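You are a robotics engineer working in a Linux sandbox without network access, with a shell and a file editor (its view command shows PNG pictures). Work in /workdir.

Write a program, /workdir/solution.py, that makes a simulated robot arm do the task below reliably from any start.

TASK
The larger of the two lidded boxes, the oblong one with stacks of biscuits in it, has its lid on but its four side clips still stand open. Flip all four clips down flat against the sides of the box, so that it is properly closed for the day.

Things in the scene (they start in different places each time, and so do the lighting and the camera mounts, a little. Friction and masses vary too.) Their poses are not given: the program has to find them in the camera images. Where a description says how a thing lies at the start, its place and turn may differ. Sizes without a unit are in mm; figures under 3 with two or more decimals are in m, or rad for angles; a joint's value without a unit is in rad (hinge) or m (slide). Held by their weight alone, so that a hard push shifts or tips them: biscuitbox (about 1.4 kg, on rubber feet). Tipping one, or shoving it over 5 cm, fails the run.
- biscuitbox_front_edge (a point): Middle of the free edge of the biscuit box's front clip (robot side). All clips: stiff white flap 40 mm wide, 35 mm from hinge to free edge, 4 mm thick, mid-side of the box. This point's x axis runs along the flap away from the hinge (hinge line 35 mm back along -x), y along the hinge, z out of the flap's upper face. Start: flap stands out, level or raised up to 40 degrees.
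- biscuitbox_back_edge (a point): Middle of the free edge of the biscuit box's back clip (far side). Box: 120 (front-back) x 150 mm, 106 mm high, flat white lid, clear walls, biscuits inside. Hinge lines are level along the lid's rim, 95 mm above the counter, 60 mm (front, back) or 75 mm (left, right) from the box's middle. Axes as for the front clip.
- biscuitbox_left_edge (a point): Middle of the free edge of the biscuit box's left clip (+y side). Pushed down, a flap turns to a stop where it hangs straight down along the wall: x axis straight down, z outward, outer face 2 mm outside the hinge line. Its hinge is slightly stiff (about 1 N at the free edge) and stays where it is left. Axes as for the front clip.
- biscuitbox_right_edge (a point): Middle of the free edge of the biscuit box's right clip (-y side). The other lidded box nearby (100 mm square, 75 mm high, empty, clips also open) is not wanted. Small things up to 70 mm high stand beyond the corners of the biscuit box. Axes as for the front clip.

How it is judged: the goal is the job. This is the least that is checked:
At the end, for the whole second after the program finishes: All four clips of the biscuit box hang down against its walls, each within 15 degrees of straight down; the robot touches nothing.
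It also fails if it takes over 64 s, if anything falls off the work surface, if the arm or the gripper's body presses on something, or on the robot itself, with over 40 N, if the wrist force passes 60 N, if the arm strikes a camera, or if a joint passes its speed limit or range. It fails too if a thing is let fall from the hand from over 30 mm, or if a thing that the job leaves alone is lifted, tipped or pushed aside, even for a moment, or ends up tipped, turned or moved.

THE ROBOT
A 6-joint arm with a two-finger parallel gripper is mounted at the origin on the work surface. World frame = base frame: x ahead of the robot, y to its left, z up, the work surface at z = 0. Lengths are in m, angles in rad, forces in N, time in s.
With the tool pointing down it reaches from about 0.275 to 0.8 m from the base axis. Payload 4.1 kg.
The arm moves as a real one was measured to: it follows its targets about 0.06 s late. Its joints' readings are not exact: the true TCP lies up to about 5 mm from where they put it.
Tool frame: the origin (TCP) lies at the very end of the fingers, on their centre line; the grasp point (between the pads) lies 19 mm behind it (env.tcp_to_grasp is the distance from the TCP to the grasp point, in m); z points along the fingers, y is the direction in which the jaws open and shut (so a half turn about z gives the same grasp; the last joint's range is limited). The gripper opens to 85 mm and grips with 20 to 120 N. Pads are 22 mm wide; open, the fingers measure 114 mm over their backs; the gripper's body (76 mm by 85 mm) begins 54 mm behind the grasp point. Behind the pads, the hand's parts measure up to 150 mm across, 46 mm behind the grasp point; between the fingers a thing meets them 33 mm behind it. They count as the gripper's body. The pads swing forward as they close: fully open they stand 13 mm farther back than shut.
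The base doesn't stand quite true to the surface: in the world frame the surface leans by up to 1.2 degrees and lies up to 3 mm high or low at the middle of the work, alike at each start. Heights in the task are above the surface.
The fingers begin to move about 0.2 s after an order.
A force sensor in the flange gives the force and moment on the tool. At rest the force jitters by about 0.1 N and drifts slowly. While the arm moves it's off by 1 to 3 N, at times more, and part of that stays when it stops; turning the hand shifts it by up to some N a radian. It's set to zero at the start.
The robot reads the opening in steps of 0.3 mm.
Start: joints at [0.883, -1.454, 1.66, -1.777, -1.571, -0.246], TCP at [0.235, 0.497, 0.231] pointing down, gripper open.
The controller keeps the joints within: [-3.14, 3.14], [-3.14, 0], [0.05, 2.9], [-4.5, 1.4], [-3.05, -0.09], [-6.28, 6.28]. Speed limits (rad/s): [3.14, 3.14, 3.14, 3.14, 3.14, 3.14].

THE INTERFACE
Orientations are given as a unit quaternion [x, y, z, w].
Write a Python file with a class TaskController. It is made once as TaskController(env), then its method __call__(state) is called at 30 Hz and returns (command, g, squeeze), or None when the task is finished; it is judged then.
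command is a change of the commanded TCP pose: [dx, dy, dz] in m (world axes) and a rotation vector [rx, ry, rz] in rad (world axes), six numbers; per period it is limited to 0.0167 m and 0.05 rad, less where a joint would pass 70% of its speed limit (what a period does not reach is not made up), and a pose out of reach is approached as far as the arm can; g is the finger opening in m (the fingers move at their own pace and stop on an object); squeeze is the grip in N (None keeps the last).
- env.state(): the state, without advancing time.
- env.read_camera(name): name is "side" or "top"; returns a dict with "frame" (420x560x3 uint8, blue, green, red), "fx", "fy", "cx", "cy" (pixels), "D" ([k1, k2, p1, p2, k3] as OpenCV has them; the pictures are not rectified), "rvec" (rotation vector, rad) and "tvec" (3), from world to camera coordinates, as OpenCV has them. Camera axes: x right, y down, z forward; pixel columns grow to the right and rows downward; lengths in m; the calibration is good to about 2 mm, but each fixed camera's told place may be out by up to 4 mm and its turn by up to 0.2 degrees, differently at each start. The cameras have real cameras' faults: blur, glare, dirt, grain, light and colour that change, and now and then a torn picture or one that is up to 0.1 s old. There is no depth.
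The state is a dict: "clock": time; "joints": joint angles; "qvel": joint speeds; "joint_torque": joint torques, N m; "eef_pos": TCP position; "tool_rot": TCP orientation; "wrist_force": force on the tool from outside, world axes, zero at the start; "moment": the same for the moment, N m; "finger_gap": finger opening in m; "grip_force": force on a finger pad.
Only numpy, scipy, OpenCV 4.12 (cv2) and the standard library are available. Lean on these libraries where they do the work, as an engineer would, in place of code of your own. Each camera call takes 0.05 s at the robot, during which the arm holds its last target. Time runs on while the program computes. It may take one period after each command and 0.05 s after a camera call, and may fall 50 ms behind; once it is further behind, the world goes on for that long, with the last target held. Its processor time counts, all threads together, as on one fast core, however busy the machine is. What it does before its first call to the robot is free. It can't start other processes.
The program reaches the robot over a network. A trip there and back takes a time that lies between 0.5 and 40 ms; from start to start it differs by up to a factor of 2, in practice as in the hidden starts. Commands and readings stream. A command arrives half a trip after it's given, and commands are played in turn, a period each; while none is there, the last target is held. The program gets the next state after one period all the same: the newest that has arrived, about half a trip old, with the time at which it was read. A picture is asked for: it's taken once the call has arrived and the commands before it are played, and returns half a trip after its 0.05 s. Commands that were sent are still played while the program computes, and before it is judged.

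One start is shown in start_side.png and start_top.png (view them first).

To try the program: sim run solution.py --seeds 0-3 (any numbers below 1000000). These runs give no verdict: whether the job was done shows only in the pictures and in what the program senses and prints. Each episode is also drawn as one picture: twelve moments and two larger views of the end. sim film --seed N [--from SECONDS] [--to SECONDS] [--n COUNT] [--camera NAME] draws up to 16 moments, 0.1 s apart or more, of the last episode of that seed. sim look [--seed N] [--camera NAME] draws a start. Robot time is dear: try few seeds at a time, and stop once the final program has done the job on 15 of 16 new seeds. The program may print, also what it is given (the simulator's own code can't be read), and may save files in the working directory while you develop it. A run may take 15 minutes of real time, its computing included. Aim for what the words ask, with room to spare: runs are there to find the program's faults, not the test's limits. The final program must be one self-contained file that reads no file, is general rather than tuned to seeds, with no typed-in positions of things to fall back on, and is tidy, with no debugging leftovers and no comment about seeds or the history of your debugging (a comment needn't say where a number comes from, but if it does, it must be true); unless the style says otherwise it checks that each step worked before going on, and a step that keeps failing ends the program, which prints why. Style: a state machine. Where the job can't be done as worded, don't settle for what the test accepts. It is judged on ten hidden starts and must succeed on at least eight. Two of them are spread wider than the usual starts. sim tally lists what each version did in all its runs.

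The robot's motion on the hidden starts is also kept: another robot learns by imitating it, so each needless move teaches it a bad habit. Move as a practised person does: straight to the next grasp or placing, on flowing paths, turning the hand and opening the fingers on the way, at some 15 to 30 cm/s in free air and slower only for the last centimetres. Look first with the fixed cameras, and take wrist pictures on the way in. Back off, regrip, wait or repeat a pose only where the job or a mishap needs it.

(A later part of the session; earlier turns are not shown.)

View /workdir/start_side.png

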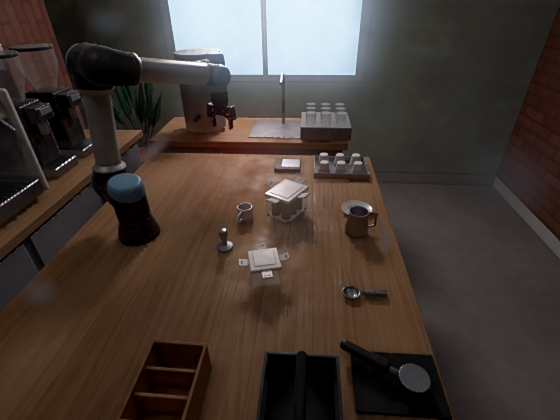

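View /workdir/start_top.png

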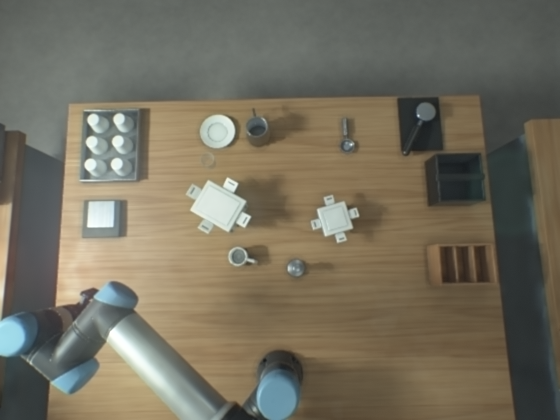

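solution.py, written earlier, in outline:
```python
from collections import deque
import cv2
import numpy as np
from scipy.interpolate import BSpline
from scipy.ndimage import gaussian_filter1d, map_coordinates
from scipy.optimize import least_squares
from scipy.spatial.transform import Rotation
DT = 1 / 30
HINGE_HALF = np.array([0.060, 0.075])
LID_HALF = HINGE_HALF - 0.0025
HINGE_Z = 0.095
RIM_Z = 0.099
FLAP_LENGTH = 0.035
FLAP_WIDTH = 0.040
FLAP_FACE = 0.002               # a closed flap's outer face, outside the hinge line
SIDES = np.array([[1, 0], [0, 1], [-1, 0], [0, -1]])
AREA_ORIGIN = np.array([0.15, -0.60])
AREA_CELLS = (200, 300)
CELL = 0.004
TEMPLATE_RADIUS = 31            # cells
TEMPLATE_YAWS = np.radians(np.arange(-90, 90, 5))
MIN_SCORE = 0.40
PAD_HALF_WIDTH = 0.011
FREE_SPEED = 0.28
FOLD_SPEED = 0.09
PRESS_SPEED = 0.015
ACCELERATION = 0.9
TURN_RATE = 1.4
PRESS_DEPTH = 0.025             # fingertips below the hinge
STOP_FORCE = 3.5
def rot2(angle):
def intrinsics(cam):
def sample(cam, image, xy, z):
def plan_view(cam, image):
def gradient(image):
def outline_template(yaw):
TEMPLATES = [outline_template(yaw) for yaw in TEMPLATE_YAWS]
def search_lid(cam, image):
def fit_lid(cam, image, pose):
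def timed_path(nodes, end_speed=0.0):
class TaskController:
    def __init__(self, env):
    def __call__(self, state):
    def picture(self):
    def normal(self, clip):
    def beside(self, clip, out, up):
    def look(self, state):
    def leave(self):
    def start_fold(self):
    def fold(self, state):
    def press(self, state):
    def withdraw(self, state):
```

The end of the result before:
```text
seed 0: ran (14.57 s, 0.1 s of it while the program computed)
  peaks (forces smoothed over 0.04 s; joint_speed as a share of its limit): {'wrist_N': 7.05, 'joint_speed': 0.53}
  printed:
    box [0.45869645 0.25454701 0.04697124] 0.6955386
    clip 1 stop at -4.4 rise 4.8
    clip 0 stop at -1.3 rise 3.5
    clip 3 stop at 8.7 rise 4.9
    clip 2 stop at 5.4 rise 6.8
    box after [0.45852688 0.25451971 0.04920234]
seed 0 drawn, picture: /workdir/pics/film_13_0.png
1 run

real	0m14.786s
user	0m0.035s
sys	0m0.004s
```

View /workdir/pics/film_13_0.png

```bash
cd /workdir; cat > an.py <<'E'
import pickle,sys,numpy as np
from solution import *
d=pickle.load(open('runs/%s.pkl'%sys.argv[1],'rb'))
L=d['log']; pp=None
for i,s in enumerate(L):
    if s['clip'] is None: continue
    c=s['clip'];b=s['box'];n=rot2(b[2])@SIDES[c];t=np.array([-n[1],n[0]])
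    def loc(p): return ((p[:2]-b[:2])@n-np.abs(SIDES[c])@HINGE_HALF-.011)*1e3,(p[:2]-b[:2])@t*1e3,(p[2]-HINGE_Z)*1e3
    f=s['wrist_force']; v=0 if pp is None else np.linalg.norm(s['eef_pos']-pp)*3000; pp=s['eef_pos']
    if len(sys.argv)>2 and not(float(sys.argv[2])<=s['clock']<=float(sys.argv[3])): continue
    print('%.2f %-5s %d'%(s['clock'],(s['step'] or '')[:5],c),'cmd %6.1f %6.1f %6.1f'%loc(s['target']),'yaw %4.0f'%np.degrees(s['target'][3]),'| %6.1f %6.1f %6.1f'%loc(s['eef_pos']),'v%3.0f'%v,'F %5.1f %5.1f %5.1f'%(f[:2]@n,f[:2]@t,f[2]))
E
python3 an.py s0 0 8.5
```

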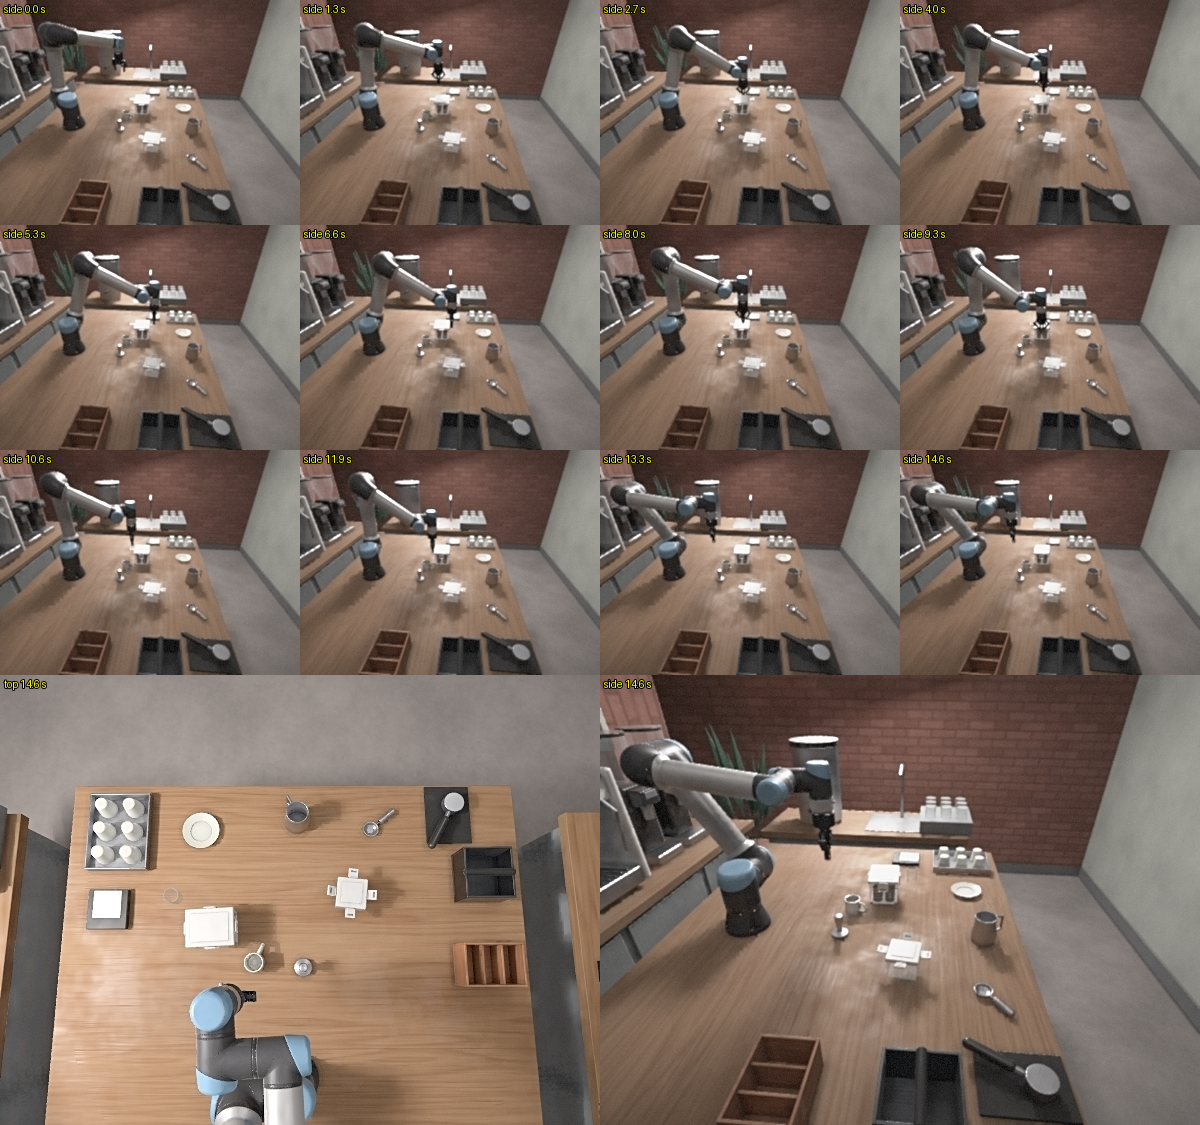

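```text
0.00 fold  1 cmd  166.0  210.8  136.0 yaw   65 |  166.9  211.9  136.3 v  0 F   0.0   0.0   0.0
0.31 fold  1 cmd  165.2  209.7  135.8 yaw   65 |  166.8  211.9  136.3 v  0 F   0.2   0.3  -0.0
0.34 fold  1 cmd  164.1  208.4  135.5 yaw   65 |  166.5  211.5  136.2 v  1 F   0.6   1.1   0.3
0.38 fold  1 cmd  162.1  205.7  134.8 yaw   66 |  165.9  210.6  136.0 v  3 F   0.8   0.9   0.8
0.41 fold  1 cmd  159.4  202.2  134.0 yaw   66 |  165.0  209.5  135.8 v  4 F   0.3   1.5   0.5
0.44 fold  1 cmd  156.1  197.9  133.0 yaw   67 |  163.7  207.7  135.4 v  7 F   0.7   1.8   0.3
0.47 fold  1 cmd  152.3  192.9  131.8 yaw   67 |  161.6  205.1  134.7 v 10 F   0.8   1.0  -1.1
0.51 fold  1 cmd  147.8  187.1  130.4 yaw   68 |  158.9  201.5  133.9 v 14 F   1.5   2.0  -0.4
0.54 fold  1 cmd  142.8  180.6  128.9 yaw   69 |  155.6  197.1  132.9 v 17 F   0.8   2.3  -1.1
0.57 fold  1 cmd  137.2  173.4  127.1 yaw   70 |  151.6  192.0  131.6 v 20 F   2.5   2.4  -1.8
0.61 fold  1 cmd  131.7  166.1  125.4 yaw   71 |  147.1  186.1  130.2 v 23 F   1.1   2.0   0.6
0.64 fold  1 cmd  126.1  158.9  123.6 yaw   72 |  142.0  179.4  128.7 v 26 F   2.1   1.7   0.7
0.68 fold  1 cmd  120.6  151.7  121.8 yaw   73 |  136.6  172.4  126.9 v 27 F   1.3   2.9  -0.1
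0.71 fold  1 cmd  115.0  144.4  120.0 yaw   74 |  131.0  165.1  125.2 v 28 F   0.1   2.7   0.3
0.74 fold  1 cmd  109.5  137.2  118.2 yaw   75 |  125.4  157.8  123.4 v 28 F   0.1   2.9  -0.5
0.78 fold  1 cmd  103.9  130.0  116.4 yaw   76 |  119.8  150.6  121.6 v 28 F   0.9   3.1   0.5
0.81 fold  1 cmd   98.4  122.8  114.5 yaw   76 |  114.2  143.3  119.8 v 28 F  -0.2   2.5  -0.2
0.84 fold  1 cmd   92.9  115.6  112.6 yaw   77 |  108.7  136.1  118.0 v 28 F  -0.4   1.8  -0.3
0.88 fold  1 cmd   87.4  108.4  110.7 yaw   78 |  103.2  128.9  116.1 v 28 F   0.7   2.0  -0.6
0.91 fold  1 cmd   82.0  101.3  108.7 yaw   79 |   97.6  121.7  114.3 v 28 F  -0.3   2.1  -1.1
0.94 fold  1 cmd   76.5   94.2  106.7 yaw   80 |   92.1  114.5  112.4 v 28 F  -1.0   2.5  -0.7
0.97 fold  1 cmd   71.1   87.1  104.7 yaw   81 |   86.7  107.3  110.5 v 28 F   0.5   3.0  -0.5
1.01 fold  1 cmd   65.7   80.0  102.5 yaw   82 |   81.2  100.1  108.4 v 28 F   0.8   1.5  -0.9
1.04 fold  1 cmd   60.4   73.0  100.4 yaw   83 |   75.7   93.0  106.4 v 28 F   1.2   2.4   0.6
1.07 fold  1 cmd   55.1   66.0   98.1 yaw   84 |   70.3   85.9  104.4 v 27 F   1.3   2.9   0.0
1.11 fold  1 cmd   49.9   59.1   95.7 yaw   85 |   65.0   78.9  102.2 v 27 F   1.0   2.1  -0.9
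1.14 fold  1 cmd   44.7   52.3   93.2 yaw   86 |   59.6   71.9  100.0 v 27 F   1.0   2.2  -0.2
1.18 fold  1 cmd   39.6   45.5   90.6 yaw   87 |   54.3   64.9   97.7 v 27 F  -0.4   2.4  -0.1
1.21 fold  1 cmd   34.7   38.9   87.7 yaw   88 |   49.1   58.0   95.4 v 27 F   1.2   1.7  -0.5
1.24 fold  1 cmd   29.9   32.4   84.7 yaw   88 |   44.0   51.2   92.8 v 27 F   1.2   3.8  -0.1
1.27 fold  1 cmd   25.3   26.2   81.3 yaw   89 |   39.0   44.4   90.2 v 26 F   0.2   3.5   0.6
1.31 fold  1 cmd   21.0   20.2   77.5 yaw   90 |   34.0   37.9   87.3 v 26 F   1.1   4.7  -0.3
1.34 fold  1 cmd   17.1   14.7   73.2 yaw   91 |   29.3   31.4   84.2 v 26 F   0.3   3.3  -1.1
1.38 fold  1 cmd   13.9   10.0   68.6 yaw   91 |   24.8   25.2   80.7 v 25 F   1.1   3.0  -1.2
1.41 fold  1 cmd   11.6    6.4   64.0 yaw   92 |   20.6   19.3   76.8 v 25 F   1.3   2.6  -0.1
1.44 fold  1 cmd   10.1    3.7   59.3 yaw   92 |   16.8   14.0   72.5 v 23 F  -1.4   2.2   0.2
1.48 fold  1 cmd    9.3    1.8   54.6 yaw   92 |   13.7    9.5   67.9 v 21 F  -0.4   2.8  -0.1
1.51 fold  1 cmd    9.1    0.6   49.4 yaw   93 |   11.4    6.0   63.3 v 19 F  -0.1   1.6  -0.4
1.54 fold  1 cmd    9.6    0.1   43.8 yaw   93 |    9.9    3.4   58.6 v 17 F  -0.2   3.1  -0.0
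1.57 fold  1 cmd   10.4    0.0   38.4 yaw   93 |    9.2    1.5   53.7 v 16 F  -0.0   3.2   0.5
1.61 fold  1 cmd   11.5    0.0   33.6 yaw   93 |    9.1    0.4   48.5 v 16 F   0.6   2.4   0.5
1.64 fold  1 cmd   12.5    0.0   29.1 yaw   93 |    9.7   -0.0   43.0 v 16 F  -0.4   1.9   1.1
1.68 fold  1 cmd   13.5    0.0   24.9 yaw   93 |   10.5   -0.1   37.8 v 16 F  -0.0   3.9  -0.5
1.71 fold  1 cmd   14.6    0.0   21.1 yaw   93 |   11.5   -0.1   32.9 v 15 F   0.1   3.2  -0.5
1.74 fold  1 cmd   15.5   -0.0   17.4 yaw   93 |   12.5   -0.0   28.4 v 14 F   0.5   2.6  -0.3
1.77 fold  1 cmd   16.5    0.0   14.0 yaw   93 |   13.6    0.0   24.3 v 13 F   1.1   3.5  -0.7
1.81 fold  1 cmd   17.3    0.0   10.7 yaw   93 |   14.7    0.0   20.5 v 12 F   2.6   3.4   1.9
1.84 fold  1 cmd   18.0    0.0    7.5 yaw   93 |   15.8   -0.0   17.0 v 11 F   2.0   3.8   1.5
1.88 fold  1 cmd   18.5    0.0    4.4 yaw   93 |   16.7   -0.0   13.6 v 11 F   2.0   3.6   1.1
1.91 fold  1 cmd   19.0   -0.0    1.3 yaw   93 |   17.5   -0.0   10.3 v 10 F   0.6   3.3   0.9
1.94 fold  1 cmd   19.2   -0.0   -1.7 yaw   93 |   18.1    0.0    7.1 v 10 F  -0.4   2.8   0.6
1.98 fold  1 cmd   19.4   -0.0   -4.7 yaw   93 |   18.6   -0.0    3.9 v 10 F  -0.9   3.3   1.3
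2.01 fold  1 cmd   19.4    0.0   -7.5 yaw   93 |   18.9   -0.0    0.9 v  9 F  -0.6   3.4   1.2
2.04 fold  1 cmd   19.4    0.0  -10.3 yaw   93 |   19.2   -0.1   -2.1 v  9 F  -0.1   3.1   0.8
2.08 fold  1 cmd   19.3    0.0  -13.0 yaw   93 |   19.4   -0.1   -5.0 v  9 F  -0.4   3.7   0.8
2.11 fold  1 cmd   19.1    0.0  -15.5 yaw   93 |   19.4   -0.1   -7.9 v  9 F   0.2   3.8   0.8
2.14 fold  1 cmd   18.7    0.0  -17.8 yaw   93 |   19.3   -0.1  -10.6 v  8 F   0.8   3.6   0.8
2.17 fold  1 cmd   18.2    0.0  -19.9 yaw   93 |   19.2   -0.1  -13.2 v  8 F   0.5   4.0   0.8
2.21 fold  1 cmd   17.4   -0.0  -21.7 yaw   93 |   19.0   -0.1  -15.7 v  8 F   0.9   5.0   1.2
2.24 fold  1 cmd   16.4    0.0  -23.2 yaw   93 |   18.6   -0.0  -18.0 v  7 F   0.4   3.9   1.2
2.27 fold  1 cmd   15.3    0.0  -24.1 yaw   93 |   18.0   -0.0  -20.1 v  6 F   1.3   4.2   1.2
2.31 fold  1 cmd   14.0   -0.0  -24.7 yaw   93 |   17.2    0.0  -21.8 v  6 F   1.4   3.6   1.3
2.34 fold  1 cmd   12.9    0.0  -24.9 yaw   93 |   16.2    0.0  -23.2 v  5 F   1.0   3.1   0.3
2.38 fold  1 cmd   12.0   -0.0  -25.0 yaw   93 |   15.1    0.1  -24.2 v  4 F   0.4   4.1  -0.2
2.41 press 1 cmd   11.5   -0.0  -25.0 yaw   93 |   14.0    0.1  -24.7 v  4 F   1.6   3.3  -1.5
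2.44 press 1 cmd   11.0   -0.0  -25.0 yaw   93 |   12.9    0.1  -25.0 v  3 F   1.9   3.7  -1.1
2.48 press 1 cmd   10.5   -0.0  -25.0 yaw   93 |   12.1    0.0  -25.1 v  2 F   1.4   3.7  -1.1
2.51 press 1 cmd   10.0   -0.0  -25.0 yaw   93 |   11.5    0.0  -25.1 v  2 F   1.3   3.9  -1.2
2.54 press 1 cmd    9.5   -0.0  -25.0 yaw   93 |   11.0    0.0  -25.0 v  2 F   1.5   3.9  -0.8
2.58 press 1 cmd    9.0   -0.0  -25.0 yaw   93 |   10.5    0.0  -25.0 v  1 F   1.4   3.2  -0.6
2.61 press 1 cmd    8.5   -0.0  -25.0 yaw   93 |   10.0    0.0  -25.0 v  1 F   1.6   2.9  -0.9
2.64 press 1 cmd    8.0   -0.0  -25.0 yaw   93 |    9.5    0.0  -25.0 v  1 F   1.8   3.0  -1.0
2.67 press 1 cmd    7.5   -0.0  -25.0 yaw   93 |    9.1    0.0  -25.0 v  1 F   2.0   3.1  -1.0
2.71 press 1 cmd    7.0   -0.0  -25.0 yaw   93 |    8.6    0.0  -25.0 v  1 F   1.7   3.4  -1.1
2.74 press 1 cmd    6.5   -0.0  -25.0 yaw   93 |    8.1    0.0  -25.0 v  2 F   1.8   3.3  -1.5
2.77 press 1 cmd    6.0   -0.0  -25.0 yaw   93 |    7.6    0.0  -25.0 v  1 F   1.6   3.2  -1.6
2.81 press 1 cmd    5.5   -0.0  -25.0 yaw   93 |    7.1    0.0  -25.0 v  2 F   1.8   3.4  -1.0
2.84 press 1 cmd    5.0   -0.0  -25.0 yaw   93 |    6.6    0.0  -25.0 v  2 F   1.5   3.3  -1.0
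2.88 press 1 cmd    4.5   -0.0  -25.0 yaw   93 |    6.1    0.0  -25.0 v  1 F   1.4   3.4  -1.3
2.91 press 1 cmd    4.0   -0.0  -25.0 yaw   93 |    5.6    0.0  -25.0 v  2 F   1.2   3.1  -0.9
2.94 press 1 cmd    3.5   -0.0  -25.0 yaw   93 |    5.1    0.0  -25.0 v  1 F   2.1   2.5  -0.9
2.98 press 1 cmd    3.0   -0.0  -25.0 yaw   93 |    4.6    0.0  -25.0 v  2 F   1.8   3.2  -0.9
3.01 press 1 cmd    2.5   -0.0  -25.0 yaw   93 |    4.1    0.1  -25.0 v  1 F   1.8   3.4  -0.8
3.04 press 1 cmd    2.0   -0.0  -25.0 yaw   93 |    3.6    0.1  -25.0 v  1 F   2.3   3.1  -1.0
3.08 press 1 cmd    1.5   -0.0  -25.0 yaw   93 |    3.1    0.0  -25.0 v  2 F   2.1   2.5  -1.3
3.11 press 1 cmd    1.0   -0.0  -25.0 yaw   93 |    2.6    0.1  -25.0 v  1 F   2.6   2.3  -1.3
3.14 press 1 cmd    0.5   -0.0  -25.0 yaw   93 |    2.1    0.1  -25.0 v  2 F   1.5   2.8  -1.4
3.17 press 1 cmd    0.0   -0.0  -25.0 yaw   93 |    1.6    0.1  -25.0 v  1 F   1.6   3.1  -1.7
3.21 press 1 cmd   -0.5   -0.0  -25.0 yaw   93 |    1.1    0.1  -25.0 v  2 F   1.5   3.2  -1.7
3.24 press 1 cmd   -1.0   -0.0  -25.0 yaw   93 |    0.6    0.1  -25.0 v  1 F   1.6   3.2  -1.1
3.27 press 1 cmd   -1.5   -0.0  -25.0 yaw   93 |    0.1    0.1  -25.0 v  2 F   1.9   3.1  -1.0
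3.31 press 1 cmd   -2.0   -0.0  -25.0 yaw   93 |   -0.5    0.1  -25.0 v  2 F   1.5   3.1  -1.6
3.34 press 1 cmd   -2.5   -0.0  -25.0 yaw   93 |   -1.0    0.1  -25.0 v  2 F   1.6   3.4  -1.3
3.38 press 1 cmd   -3.0   -0.0  -25.0 yaw   93 |   -1.5    0.1  -25.0 v  2 F   1.3   3.8  -1.3
3.41 press 1 cmd   -3.5   -0.0  -25.0 yaw   93 |   -2.0    0.1  -25.0 v  2 F   1.5   4.2  -1.3
3.44 press 1 cmd   -4.0   -0.0  -25.0 yaw   93 |   -2.5    0.1  -25.0 v  2 F   1.8   3.8  -1.3
3.48 press 1 cmd   -4.5   -0.0  -25.0 yaw   93 |   -3.0    0.1  -25.1 v  2 F   2.0   3.8  -1.1
3.51 press 1 cmd   -5.0   -0.0  -25.0 yaw   93 |   -3.5    0.1  -25.1 v  1 F   2.3   3.8  -1.6
3.54 press 1 cmd   -5.5   -0.0  -25.0 yaw   93 |   -4.0    0.1  -25.1 v  1 F   2.1   3.8  -1.7
3.58 fold  0 cmd  -71.0   81.0  -24.9 yaw   93 |  -71.1   81.6  -25.1 v  1 F  -3.7   6.5  -2.4
3.61 fold  0 cmd  -71.0   82.4  -24.3 yaw   93 |  -71.1   81.3  -25.0 v  1 F  -4.1   5.3  -3.2
3.64 fold  0 cmd  -71.0   84.3  -22.7 yaw   93 |  -71.2   81.2  -25.0 v  0 F  -3.6   3.4  -3.7
3.67 fold  0 cmd  -71.0   86.3  -19.9 yaw   93 |  -71.2   81.6  -24.8 v  1 F  -4.1  -0.3  -1.2
3.71 fold  0 cmd  -70.9   88.0  -15.8 yaw   92 |  -71.2   82.8  -24.0 v  4 F  -3.7  -0.8  -1.7
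3.74 fold  0 cmd  -70.7   89.2  -10.4 yaw   92 |  -71.2   84.5  -22.2 v  7 F  -4.1  -0.1  -2.1
3.77 fold  0 cmd  -70.5   89.9   -4.0 yaw   91 |  -71.2   86.3  -19.3 v 10 F  -3.5  -0.4  -1.5
3.81 fold  0 cmd  -70.0   90.2    3.5 yaw   90 |  -71.2   87.9  -15.1 v 13 F  -3.3  -0.1  -2.6
3.84 fold  0 cmd  -69.4   90.0   11.9 yaw   88 |  -71.0   89.1   -9.7 v 17 F  -3.5   0.7  -1.5
3.88 fold  0 cmd  -68.5   89.4   19.9 yaw   85 |  -70.7   89.8   -3.1 v 20 F  -2.7   1.1  -1.7
3.91 fold  0 cmd  -67.3   88.3   26.9 yaw   83 |  -70.1   90.0    4.5 v 23 F  -2.5   1.1  -2.2
3.94 fold  0 cmd  -66.0   86.8   32.7 yaw   80 |  -69.3   89.8   12.6 v 25 F  -3.9   1.5  -1.9
3.98 fold  0 cmd  -64.5   85.1   37.5 yaw   78 |  -68.3   89.2   20.5 v 24 F  -3.0   0.6   0.2
4.01 fold  0 cmd  -62.8   83.1   41.6 yaw   75 |  -67.0   88.2   27.5 v 22 F  -2.4   1.9   0.3
4.04 fold  0 cmd  -60.9   80.9   45.1 yaw   72 |  -65.5   86.7   33.5 v 19 F  -2.4   0.8   1.3
4.08 fold  0 cmd  -59.0   78.6   48.0 yaw   70 |  -64.0   85.0   38.3 v 16 F  -1.5   0.1   1.2
4.11 fold  0 cmd  -56.9   76.0   50.4 yaw   67 |  -62.3   82.9   42.4 v 14 F  -0.9   0.3   0.8
4.14 fold  0 cmd  -54.7   73.4   52.5 yaw   64 |  -60.5   80.7   45.7 v 13 F  -1.6  -0.4  -0.3
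4.17 fold  0 cmd  -52.5   70.6   54.2 yaw   62 |  -58.5   78.3   48.6 v 13 F  -1.1  -0.3   0.1
4.21 fold  0 cmd  -50.1   67.7   55.6 yaw   59 |  -56.5   75.7   51.0 v 12 F   0.4   0.3   0.2
4.24 fold  0 cmd  -47.7   64.7   56.8 yaw   56 |  -54.3   73.0   52.9 v 12 F  -0.2  -0.5   1.0
4.28 fold  0 cmd  -45.2   61.6   57.8 yaw   54 |  -52.0   70.2   54.6 v 12 F   0.2   0.4   0.5
4.31 fold  0 cmd  -42.7   58.5   58.6 yaw   51 |  -49.7   67.3   56.0 v 12 F   0.3   0.2  -1.3
4.34 fold  0 cmd  -40.2   55.4   59.2 yaw   48 |  -47.3   64.3   57.1 v 12 F  -0.4  -0.4  -1.2
4.38 fold  0 cmd  -37.6   52.2   59.7 yaw   45 |  -44.8   61.2   58.0 v 12 F   0.1   1.1   0.2
4.41 fold  0 cmd  -35.0   48.9   60.1 yaw   43 |  -42.3   58.1   58.8 v 12 F   0.3   1.2  -0.2
4.44 fold  0 cmd  -32.3   45.7   60.3 yaw   40 |  -39.7   54.9   59.4 v 12 F   1.7  -1.0  -0.2
4.47 fold  0 cmd  -29.6   42.4   60.4 yaw   37 |  -37.1   51.7   59.8 v 12 F   2.1   0.7  -0.9
4.51 fold  0 cmd  -26.9   39.1   60.3 yaw   35 |  -34.5   48.5   60.2 v 13 F   2.1  -0.9  -0.6
4.54 fold  0 cmd  -24.2   35.7   60.2 yaw   32 |  -31.8   45.2   60.4 v 13 F   2.7   0.4  -0.7
4.58 fold  0 cmd  -21.4   32.4   59.9 yaw   29 |  -29.2   41.9   60.4 v 13 F   2.4  -0.7  -1.1
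4.61 fold  0 cmd  -18.6   29.0   59.4 yaw   27 |  -26.4   38.6   60.4 v 13 F   2.2  -0.5  -0.1
4.64 fold  0 cmd  -15.8   25.7   58.8 yaw   24 |  -23.7   35.2   60.2 v 13 F   3.7  -1.9  -0.6
4.67 fold  0 cmd  -12.9   22.3   57.9 yaw   21 |  -20.9   31.9   59.8 v 13 F   3.0  -2.2  -0.3
4.71 fold  0 cmd  -10.0   18.9   56.8 yaw   19 |  -18.1   28.5   59.3 v 13 F   3.1  -2.8   0.9
4.74 fold  0 cmd   -7.1   15.6   55.4 yaw   16 |  -15.3   25.2   58.7 v 13 F   3.5  -3.2   0.0
4.78 fold  0 cmd   -4.0   12.3   53.5 yaw   13 |  -12.4   21.8   57.8 v 14 F   2.8  -3.7   0.4
4.81 fold  0 cmd   -0.8    9.1   50.8 yaw   11 |   -9.5   18.5   56.6 v 14 F   3.4  -3.7   0.0
4.84 fold  0 cmd    2.3    6.2   47.4 yaw    8 |   -6.5   15.2   55.1 v 14 F   3.7  -3.3   0.6
4.88 fold  0 cmd    5.0    4.0   43.2 yaw    6 |   -3.4   11.9   53.1 v 15 F   3.9  -4.0   0.2
4.91 fold  0 cmd    7.5    2.4   38.3 yaw    5 |   -0.2    8.8   50.4 v 16 F   5.4  -4.5   0.7
4.94 fold  0 cmd    9.6    1.4   33.4 yaw    4 |    2.8    6.1   46.9 v 16 F   5.0  -4.2   1.3
4.97 fold  0 cmd   11.4    0.8   29.0 yaw    3 |    5.6    3.9   42.6 v 17 F   4.8  -5.5   0.1
5.01 fold  0 cmd   12.9    0.4   24.9 yaw    3 |    8.0    2.3   37.8 v 17 F   5.7  -5.4  -0.1
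5.04 fold  0 cmd   14.3    0.2   21.1 yaw    3 |    9.9    1.3   33.0 v 16 F   5.0  -5.7  -0.4
5.08 fold  0 cmd   15.4    0.1   17.5 yaw    3 |   11.6    0.6   28.5 v 15 F   4.8  -5.9  -1.1
5.11 fold  0 cmd   16.4    0.0   14.0 yaw    3 |   13.1    0.3   24.3 v 13 F   3.5  -4.9  -0.9
5.14 fold  0 cmd   17.3    0.0   10.7 yaw    3 |   14.4    0.1   20.5 v 12 F   3.6  -5.5  -2.1
5.17 fold  0 cmd   18.0   -0.0    7.5 yaw    3 |   15.5   -0.0   16.9 v 11 F   3.7  -6.1   0.3
5.21 fold  0 cmd   18.5   -0.0    4.4 yaw    3 |   16.6   -0.0   13.5 v 11 F   5.1  -5.2   0.9
5.24 fold  0 cmd   18.9   -0.0    1.3 yaw    3 |   17.4   -0.0   10.3 v 10 F   5.0  -4.8   0.9
5.28 fold  0 cmd   19.2   -0.0   -1.7 yaw    3 |   18.0   -0.0    7.0 v 10 F   3.7  -5.2   0.6
5.31 fold  0 cmd   19.4    0.0   -4.6 yaw    3 |   18.5   -0.0    3.9 v  9 F   4.3  -5.0   0.2
5.34 fold  0 cmd   19.4   -0.0   -7.5 yaw    3 |   18.9    0.0    0.9 v  9 F   3.5  -4.3   1.7
5.38 fold  0 cmd   19.4    0.0  -10.3 yaw    3 |   19.2    0.0   -2.1 v  9 F   3.9  -4.0   2.0
5.41 fold  0 cmd   19.3    0.0  -13.0 yaw    3 |   19.4    0.0   -5.0 v  9 F   3.9  -4.1   1.2
5.44 fold  0 cmd   19.1   -0.0  -15.5 yaw    3 |   19.5    0.0   -7.8 v  8 F   3.9  -5.2   2.2
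5.47 fold  0 cmd   18.7    0.0  -17.8 yaw    3 |   19.4    0.0  -10.6 v  8 F   4.3  -4.6   1.6
5.51 fold  0 cmd   18.2   -0.0  -19.9 yaw    3 |   19.3    0.0  -13.2 v  8 F   4.6  -5.1   1.3
5.54 fold  0 cmd   17.4    0.0  -21.7 yaw    3 |   19.0    0.1  -15.7 v  8 F   5.0  -4.9   1.0
5.58 fold  0 cmd   16.4    0.0  -23.2 yaw    3 |   18.6    0.0  -18.0 v  7 F   5.1  -4.4   1.0
5.61 fold  0 cmd   15.3   -0.0  -24.1 yaw    3 |   18.0    0.0  -20.1 v  6 F   5.1  -4.0   1.5
5.64 fold  0 cmd   14.0   -0.0  -24.7 yaw    3 |   17.2   -0.0  -21.8 v  6 F   4.7  -4.4   0.7
5.67 fold  0 cmd   12.9    0.0  -24.9 yaw    3 |   16.2   -0.0  -23.2 v  5 F   6.0  -4.8   1.2
5.71 fold  0 cmd   12.0    0.0  -25.0 yaw    3 |   15.1   -0.0  -24.2 v  4 F   6.0  -5.5   0.8
5.74 press 0 cmd   11.5    0.0  -25.0 yaw    3 |   13.9   -0.0  -24.7 v  4 F   6.8  -4.8   0.1
5.78 press 0 cmd   11.0   -0.0  -25.0 yaw    3 |   12.9   -0.0  -25.0 v  3 F   6.2  -4.7  -0.4
5.81 press 0 cmd   10.5   -0.0  -25.0 yaw    3 |   12.1   -0.0  -25.1 v  2 F   6.3  -3.8  -1.0
5.84 press 0 cmd   10.0   -0.0  -25.0 yaw    3 |   11.6   -0.0  -25.0 v  2 F   6.9  -4.6  -0.8
5.88 press 0 cmd    9.5   -0.0  -25.0 yaw    3 |   11.0   -0.0  -25.0 v  2 F   6.7  -4.6  -0.6
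5.91 press 0 cmd    9.0   -0.0  -25.0 yaw    3 |   10.5   -0.0  -24.9 v  1 F   6.6  -4.5  -0.8
5.94 press 0 cmd    8.5   -0.0  -25.0 yaw    3 |   10.0   -0.0  -24.9 v  1 F   6.9  -4.7  -1.2
5.97 press 0 cmd    8.0   -0.0  -25.0 yaw    3 |    9.5   -0.0  -24.9 v  1 F   6.7  -4.8  -0.5
6.01 press 0 cmd    7.5   -0.0  -25.0 yaw    3 |    9.1   -0.0  -25.0 v  1 F   6.6  -4.1  -0.9
6.04 press 0 cmd    7.0   -0.0  -25.0 yaw    3 |    8.5   -0.0  -25.0 v  2 F   6.7  -4.6  -0.9
6.08 press 0 cmd    6.5   -0.0  -25.0 yaw    3 |    8.0   -0.0  -25.0 v  1 F   6.5  -4.1  -1.0
6.11 press 0 cmd    6.0   -0.0  -25.0 yaw    3 |    7.5   -0.0  -25.0 v  1 F   6.5  -4.2  -1.1
6.14 press 0 cmd    5.5   -0.0  -25.0 yaw    3 |    7.0   -0.0  -25.0 v  2 F   6.5  -4.2  -1.2
6.17 press 0 cmd    5.0   -0.0  -25.0 yaw    3 |    6.5   -0.0  -25.0 v  1 F   6.6  -4.3  -1.0
6.21 press 0 cmd    4.5   -0.0  -25.0 yaw    3 |    6.0   -0.0  -25.0 v  2 F   6.6  -4.7  -1.4
6.24 press 0 cmd    4.0   -0.0  -25.0 yaw    3 |    5.5   -0.0  -25.0 v  2 F   6.4  -4.3  -1.7
6.28 press 0 cmd    3.5   -0.0  -25.0 yaw    3 |    5.0   -0.0  -25.0 v  2 F   6.6  -4.5  -1.4
6.31 press 0 cmd    3.0   -0.0  -25.0 yaw    3 |    4.5   -0.0  -25.0 v  2 F   6.3  -4.5  -1.7
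6.34 press 0 cmd    2.5   -0.0  -25.0 yaw    3 |    4.0   -0.0  -25.0 v  2 F   6.9  -4.4  -1.6
6.38 press 0 cmd    2.0   -0.0  -25.0 yaw    3 |    3.5   -0.0  -25.0 v  2 F   7.3  -4.2  -1.8
6.41 press 0 cmd    1.5   -0.0  -25.0 yaw    3 |    3.0   -0.0  -25.0 v  1 F   6.8  -4.5  -1.4
6.44 press 0 cmd    1.0   -0.0  -25.0 yaw    3 |    2.5   -0.0  -25.0 v  2 F   6.5  -4.3  -1.5
6.47 press 0 cmd    0.5   -0.0  -25.0 yaw    3 |    2.0   -0.0  -25.0 v  2 F   6.3  -3.9  -0.8
6.51 press 0 cmd   -0.0   -0.0  -25.0 yaw    3 |    1.5   -0.0  -25.0 v  2 F   5.8  -4.8  -1.2
6.54 press 0 cmd   -0.5   -0.0  -25.0 yaw    3 |    1.0   -0.0  -25.0 v  2 F   6.2  -4.7  -1.2
6.58 press 0 cmd   -1.0   -0.0  -25.0 yaw    3 |    0.5   -0.0  -25.0 v  2 F   6.1  -4.5  -1.5
6.61 press 0 cmd   -1.5   -0.0  -25.0 yaw    3 |    0.0   -0.0  -25.0 v  2 F   6.4  -4.3  -1.7
6.64 press 0 cmd   -2.0   -0.0  -25.0 yaw    3 |   -0.5   -0.0  -25.0 v  1 F   6.5  -4.6  -1.2
6.67 press 0 cmd   -2.5   -0.0  -25.0 yaw    3 |   -1.0   -0.0  -25.0 v  1 F   8.8  -4.0  -2.1
6.71 fold  3 cmd  -86.0   69.0  -24.9 yaw    3 |  -86.0   69.7  -24.9 v  1 F   3.7  10.1  -1.9
6.74 fold  3 cmd  -86.0   70.4  -24.3 yaw    3 |  -86.0   69.3  -24.9 v  1 F   3.7   9.3  -2.1
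6.78 fold  3 cmd  -86.0   72.3  -22.7 yaw    3 |  -86.0   69.1  -24.8 v  1 F   4.2   7.9  -2.8
6.81 fold  3 cmd  -86.0   74.3  -19.9 yaw    3 |  -85.9   69.5  -24.7 v  1 F   4.7   4.0  -1.4
6.84 fold  3 cmd  -85.9   76.0  -15.8 yaw    3 |  -85.9   70.7  -23.9 v  4 F   4.3   4.0  -1.8
6.88 fold  3 cmd  -85.7   77.2  -10.4 yaw    4 |  -85.9   72.3  -22.2 v  7 F   4.1   4.5  -1.2
6.91 fold  3 cmd  -85.4   77.8   -4.0 yaw    4 |  -85.9   74.1  -19.3 v 10 F   3.8   4.1  -1.0
6.94 fold  3 cmd  -84.8   78.0    3.5 yaw    6 |  -85.7   75.7  -15.1 v 13 F   4.4   4.9  -1.4
6.97 fold  3 cmd  -84.1   77.7   11.9 yaw    8 |  -85.5   76.8   -9.7 v 17 F   3.9   5.1  -1.2
7.01 fold  3 cmd  -83.0   77.0   19.9 yaw   10 |  -85.1   77.5   -3.1 v 20 F   4.8   5.1  -1.4
7.04 fold  3 cmd  -81.6   75.8   26.9 yaw   13 |  -84.6   77.6    4.4 v 23 F   4.4   4.9  -0.3
7.08 fold  3 cmd  -80.0   74.3   32.7 yaw   15 |  -83.8   77.4   12.6 v 25 F   3.5   5.2   0.7
7.11 fold  3 cmd  -78.1   72.7   37.5 yaw   18 |  -82.7   76.8   20.5 v 24 F   2.5   4.4   1.1
7.14 fold  3 cmd  -76.1   70.8   41.6 yaw   21 |  -81.3   75.7   27.5 v 22 F   2.4   4.4   2.3
7.17 fold  3 cmd  -73.9   68.8   45.1 yaw   23 |  -79.7   74.3   33.4 v 19 F   1.9   4.0   0.9
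7.21 fold  3 cmd  -71.6   66.7   48.0 yaw   26 |  -77.9   72.6   38.3 v 16 F   2.3   3.9   0.4
7.24 fold  3 cmd  -69.1   64.5   50.5 yaw   29 |  -75.8   70.7   42.3 v 15 F   1.8   5.0  -1.2
7.28 fold  3 cmd  -66.5   62.1   52.5 yaw   31 |  -73.6   68.6   45.6 v 14 F   2.6   4.1  -0.7
7.31 fold  3 cmd  -63.8   59.7   54.2 yaw   34 |  -71.2   66.5   48.5 v 13 F   1.8   4.2  -0.1
7.34 fold  3 cmd  -60.9   57.2   55.6 yaw   37 |  -68.7   64.2   50.9 v 12 F   2.4   4.7   0.2
7.38 fold  3 cmd  -58.0   54.6   56.8 yaw   39 |  -66.1   61.9   52.9 v 12 F   1.2   4.2   0.0
7.41 fold  3 cmd  -55.1   52.0   57.8 yaw   42 |  -63.3   59.4   54.6 v 12 F   0.5   2.6   0.2
7.44 fold  3 cmd  -52.1   49.3   58.6 yaw   45 |  -60.5   56.9   55.9 v 12 F   0.1   2.4  -0.8
7.47 fold  3 cmd  -49.0   46.6   59.2 yaw   47 |  -57.6   54.3   57.1 v 12 F   0.1   2.7  -0.1
7.51 fold  3 cmd  -45.9   43.9   59.7 yaw   50 |  -54.6   51.6   58.0 v 12 F  -0.4   2.1  -0.5
7.54 fold  3 cmd  -42.8   41.2   60.1 yaw   53 |  -51.6   49.0   58.8 v 12 F  -0.8   2.4  -0.6
7.58 fold  3 cmd  -39.6   38.4   60.3 yaw   55 |  -48.5   46.3   59.4 v 12 F  -0.2   2.4  -1.4
7.61 fold  3 cmd  -36.4   35.6   60.4 yaw   58 |  -45.4   43.6   59.8 v 13 F  -0.1   1.2  -0.8
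7.64 fold  3 cmd  -33.1   32.8   60.3 yaw   61 |  -42.3   40.8   60.2 v 13 F   0.1   1.3  -0.4
7.67 fold  3 cmd  -29.9   30.0   60.2 yaw   63 |  -39.1   38.0   60.4 v 13 F  -0.4  -0.3  -0.4
7.71 fold  3 cmd  -26.6   27.2   59.9 yaw   66 |  -35.9   35.2   60.4 v 13 F  -1.3   0.4  -0.6
7.74 fold  3 cmd  -23.2   24.4   59.4 yaw   69 |  -32.6   32.4   60.3 v 13 F  -1.2   0.1   0.2
7.78 fold  3 cmd  -19.9   21.6   58.8 yaw   71 |  -29.4   29.6   60.1 v 13 F  -1.3  -0.1  -0.1
7.81 fold  3 cmd  -16.5   18.7   57.9 yaw   74 |  -26.0   26.8   59.8 v 13 F  -0.7   0.6  -0.5
7.84 fold  3 cmd  -13.0   15.9   56.8 yaw   77 |  -22.7   24.0   59.3 v 13 F  -0.9   0.0   0.5
7.88 fold  3 cmd   -9.5   13.1   55.4 yaw   79 |  -19.3   21.2   58.7 v 13 F  -1.7  -0.6   0.6
7.91 fold  3 cmd   -6.0   10.4   53.5 yaw   82 |  -15.9   18.4   57.8 v 14 F  -2.1  -1.0   0.8
7.94 fold  3 cmd   -2.3    7.6   50.8 yaw   85 |  -12.5   15.6   56.6 v 14 F  -0.9  -2.4   1.0
7.97 fold  3 cmd    1.3    5.2   47.3 yaw   87 |   -9.0   12.8   55.1 v 14 F  -0.3  -2.6   0.2
8.01 fold  3 cmd    4.4    3.3   43.1 yaw   89 |   -5.4   10.1   53.1 v 15 F  -0.2  -2.8   0.4
8.04 fold  3 cmd    7.2    2.0   38.2 yaw   90 |   -1.8    7.5   50.3 v 16 F  -0.9  -2.8   0.3
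8.07 fold  3 cmd    9.4    1.2   33.4 yaw   91 |    1.6    5.3   46.8 v 16 F  -1.5  -3.0   0.2
8.11 fold  3 cmd   11.3    0.7   29.0 yaw   92 |    4.7    3.5   42.5 v 17 F   0.3  -3.5   1.1
8.14 fold  3 cmd   12.9    0.4   24.9 yaw   92 |    7.4    2.1   37.7 v 17 F   0.3  -4.6   0.3
8.18 fold  3 cmd   14.2    0.2   21.1 yaw   93 |    9.6    1.2   33.0 v 16 F  -0.6  -4.4  -0.2
8.21 fold  3 cmd   15.4    0.1   17.5 yaw   93 |   11.5    0.6   28.5 v 15 F  -0.5  -5.0   0.7
8.24 fold  3 cmd   16.4    0.0   14.0 yaw   93 |   13.1    0.3   24.4 v 13 F   0.2  -3.8   0.3
8.28 fold  3 cmd   17.3    0.0   10.7 yaw   93 |   14.4    0.1   20.5 v 12 F  -0.2  -3.3  -0.0
8.31 fold  3 cmd   18.0   -0.0    7.5 yaw   93 |   15.6    0.0   16.9 v 11 F   0.2  -4.1   0.3
8.34 fold  3 cmd   18.5   -0.0    4.4 yaw   93 |   16.6    0.0   13.5 v 11 F   1.5  -4.2   3.0
8.38 fold  3 cmd   18.9   -0.0    1.3 yaw   93 |   17.5    0.0   10.3 v 10 F   1.7  -4.4   1.0
8.41 fold  3 cmd   19.2    0.0   -1.7 yaw   93 |   18.1    0.0    7.1 v 10 F   0.1  -4.7   1.5
8.44 fold  3 cmd   19.4    0.0   -4.6 yaw   93 |   18.6    0.0    4.0 v  9 F  -1.3  -5.1   3.1
8.47 fold  3 cmd   19.4   -0.0   -7.5 yaw   93 |   18.9    0.1    1.0 v  9 F  -1.5  -4.0   3.7
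```

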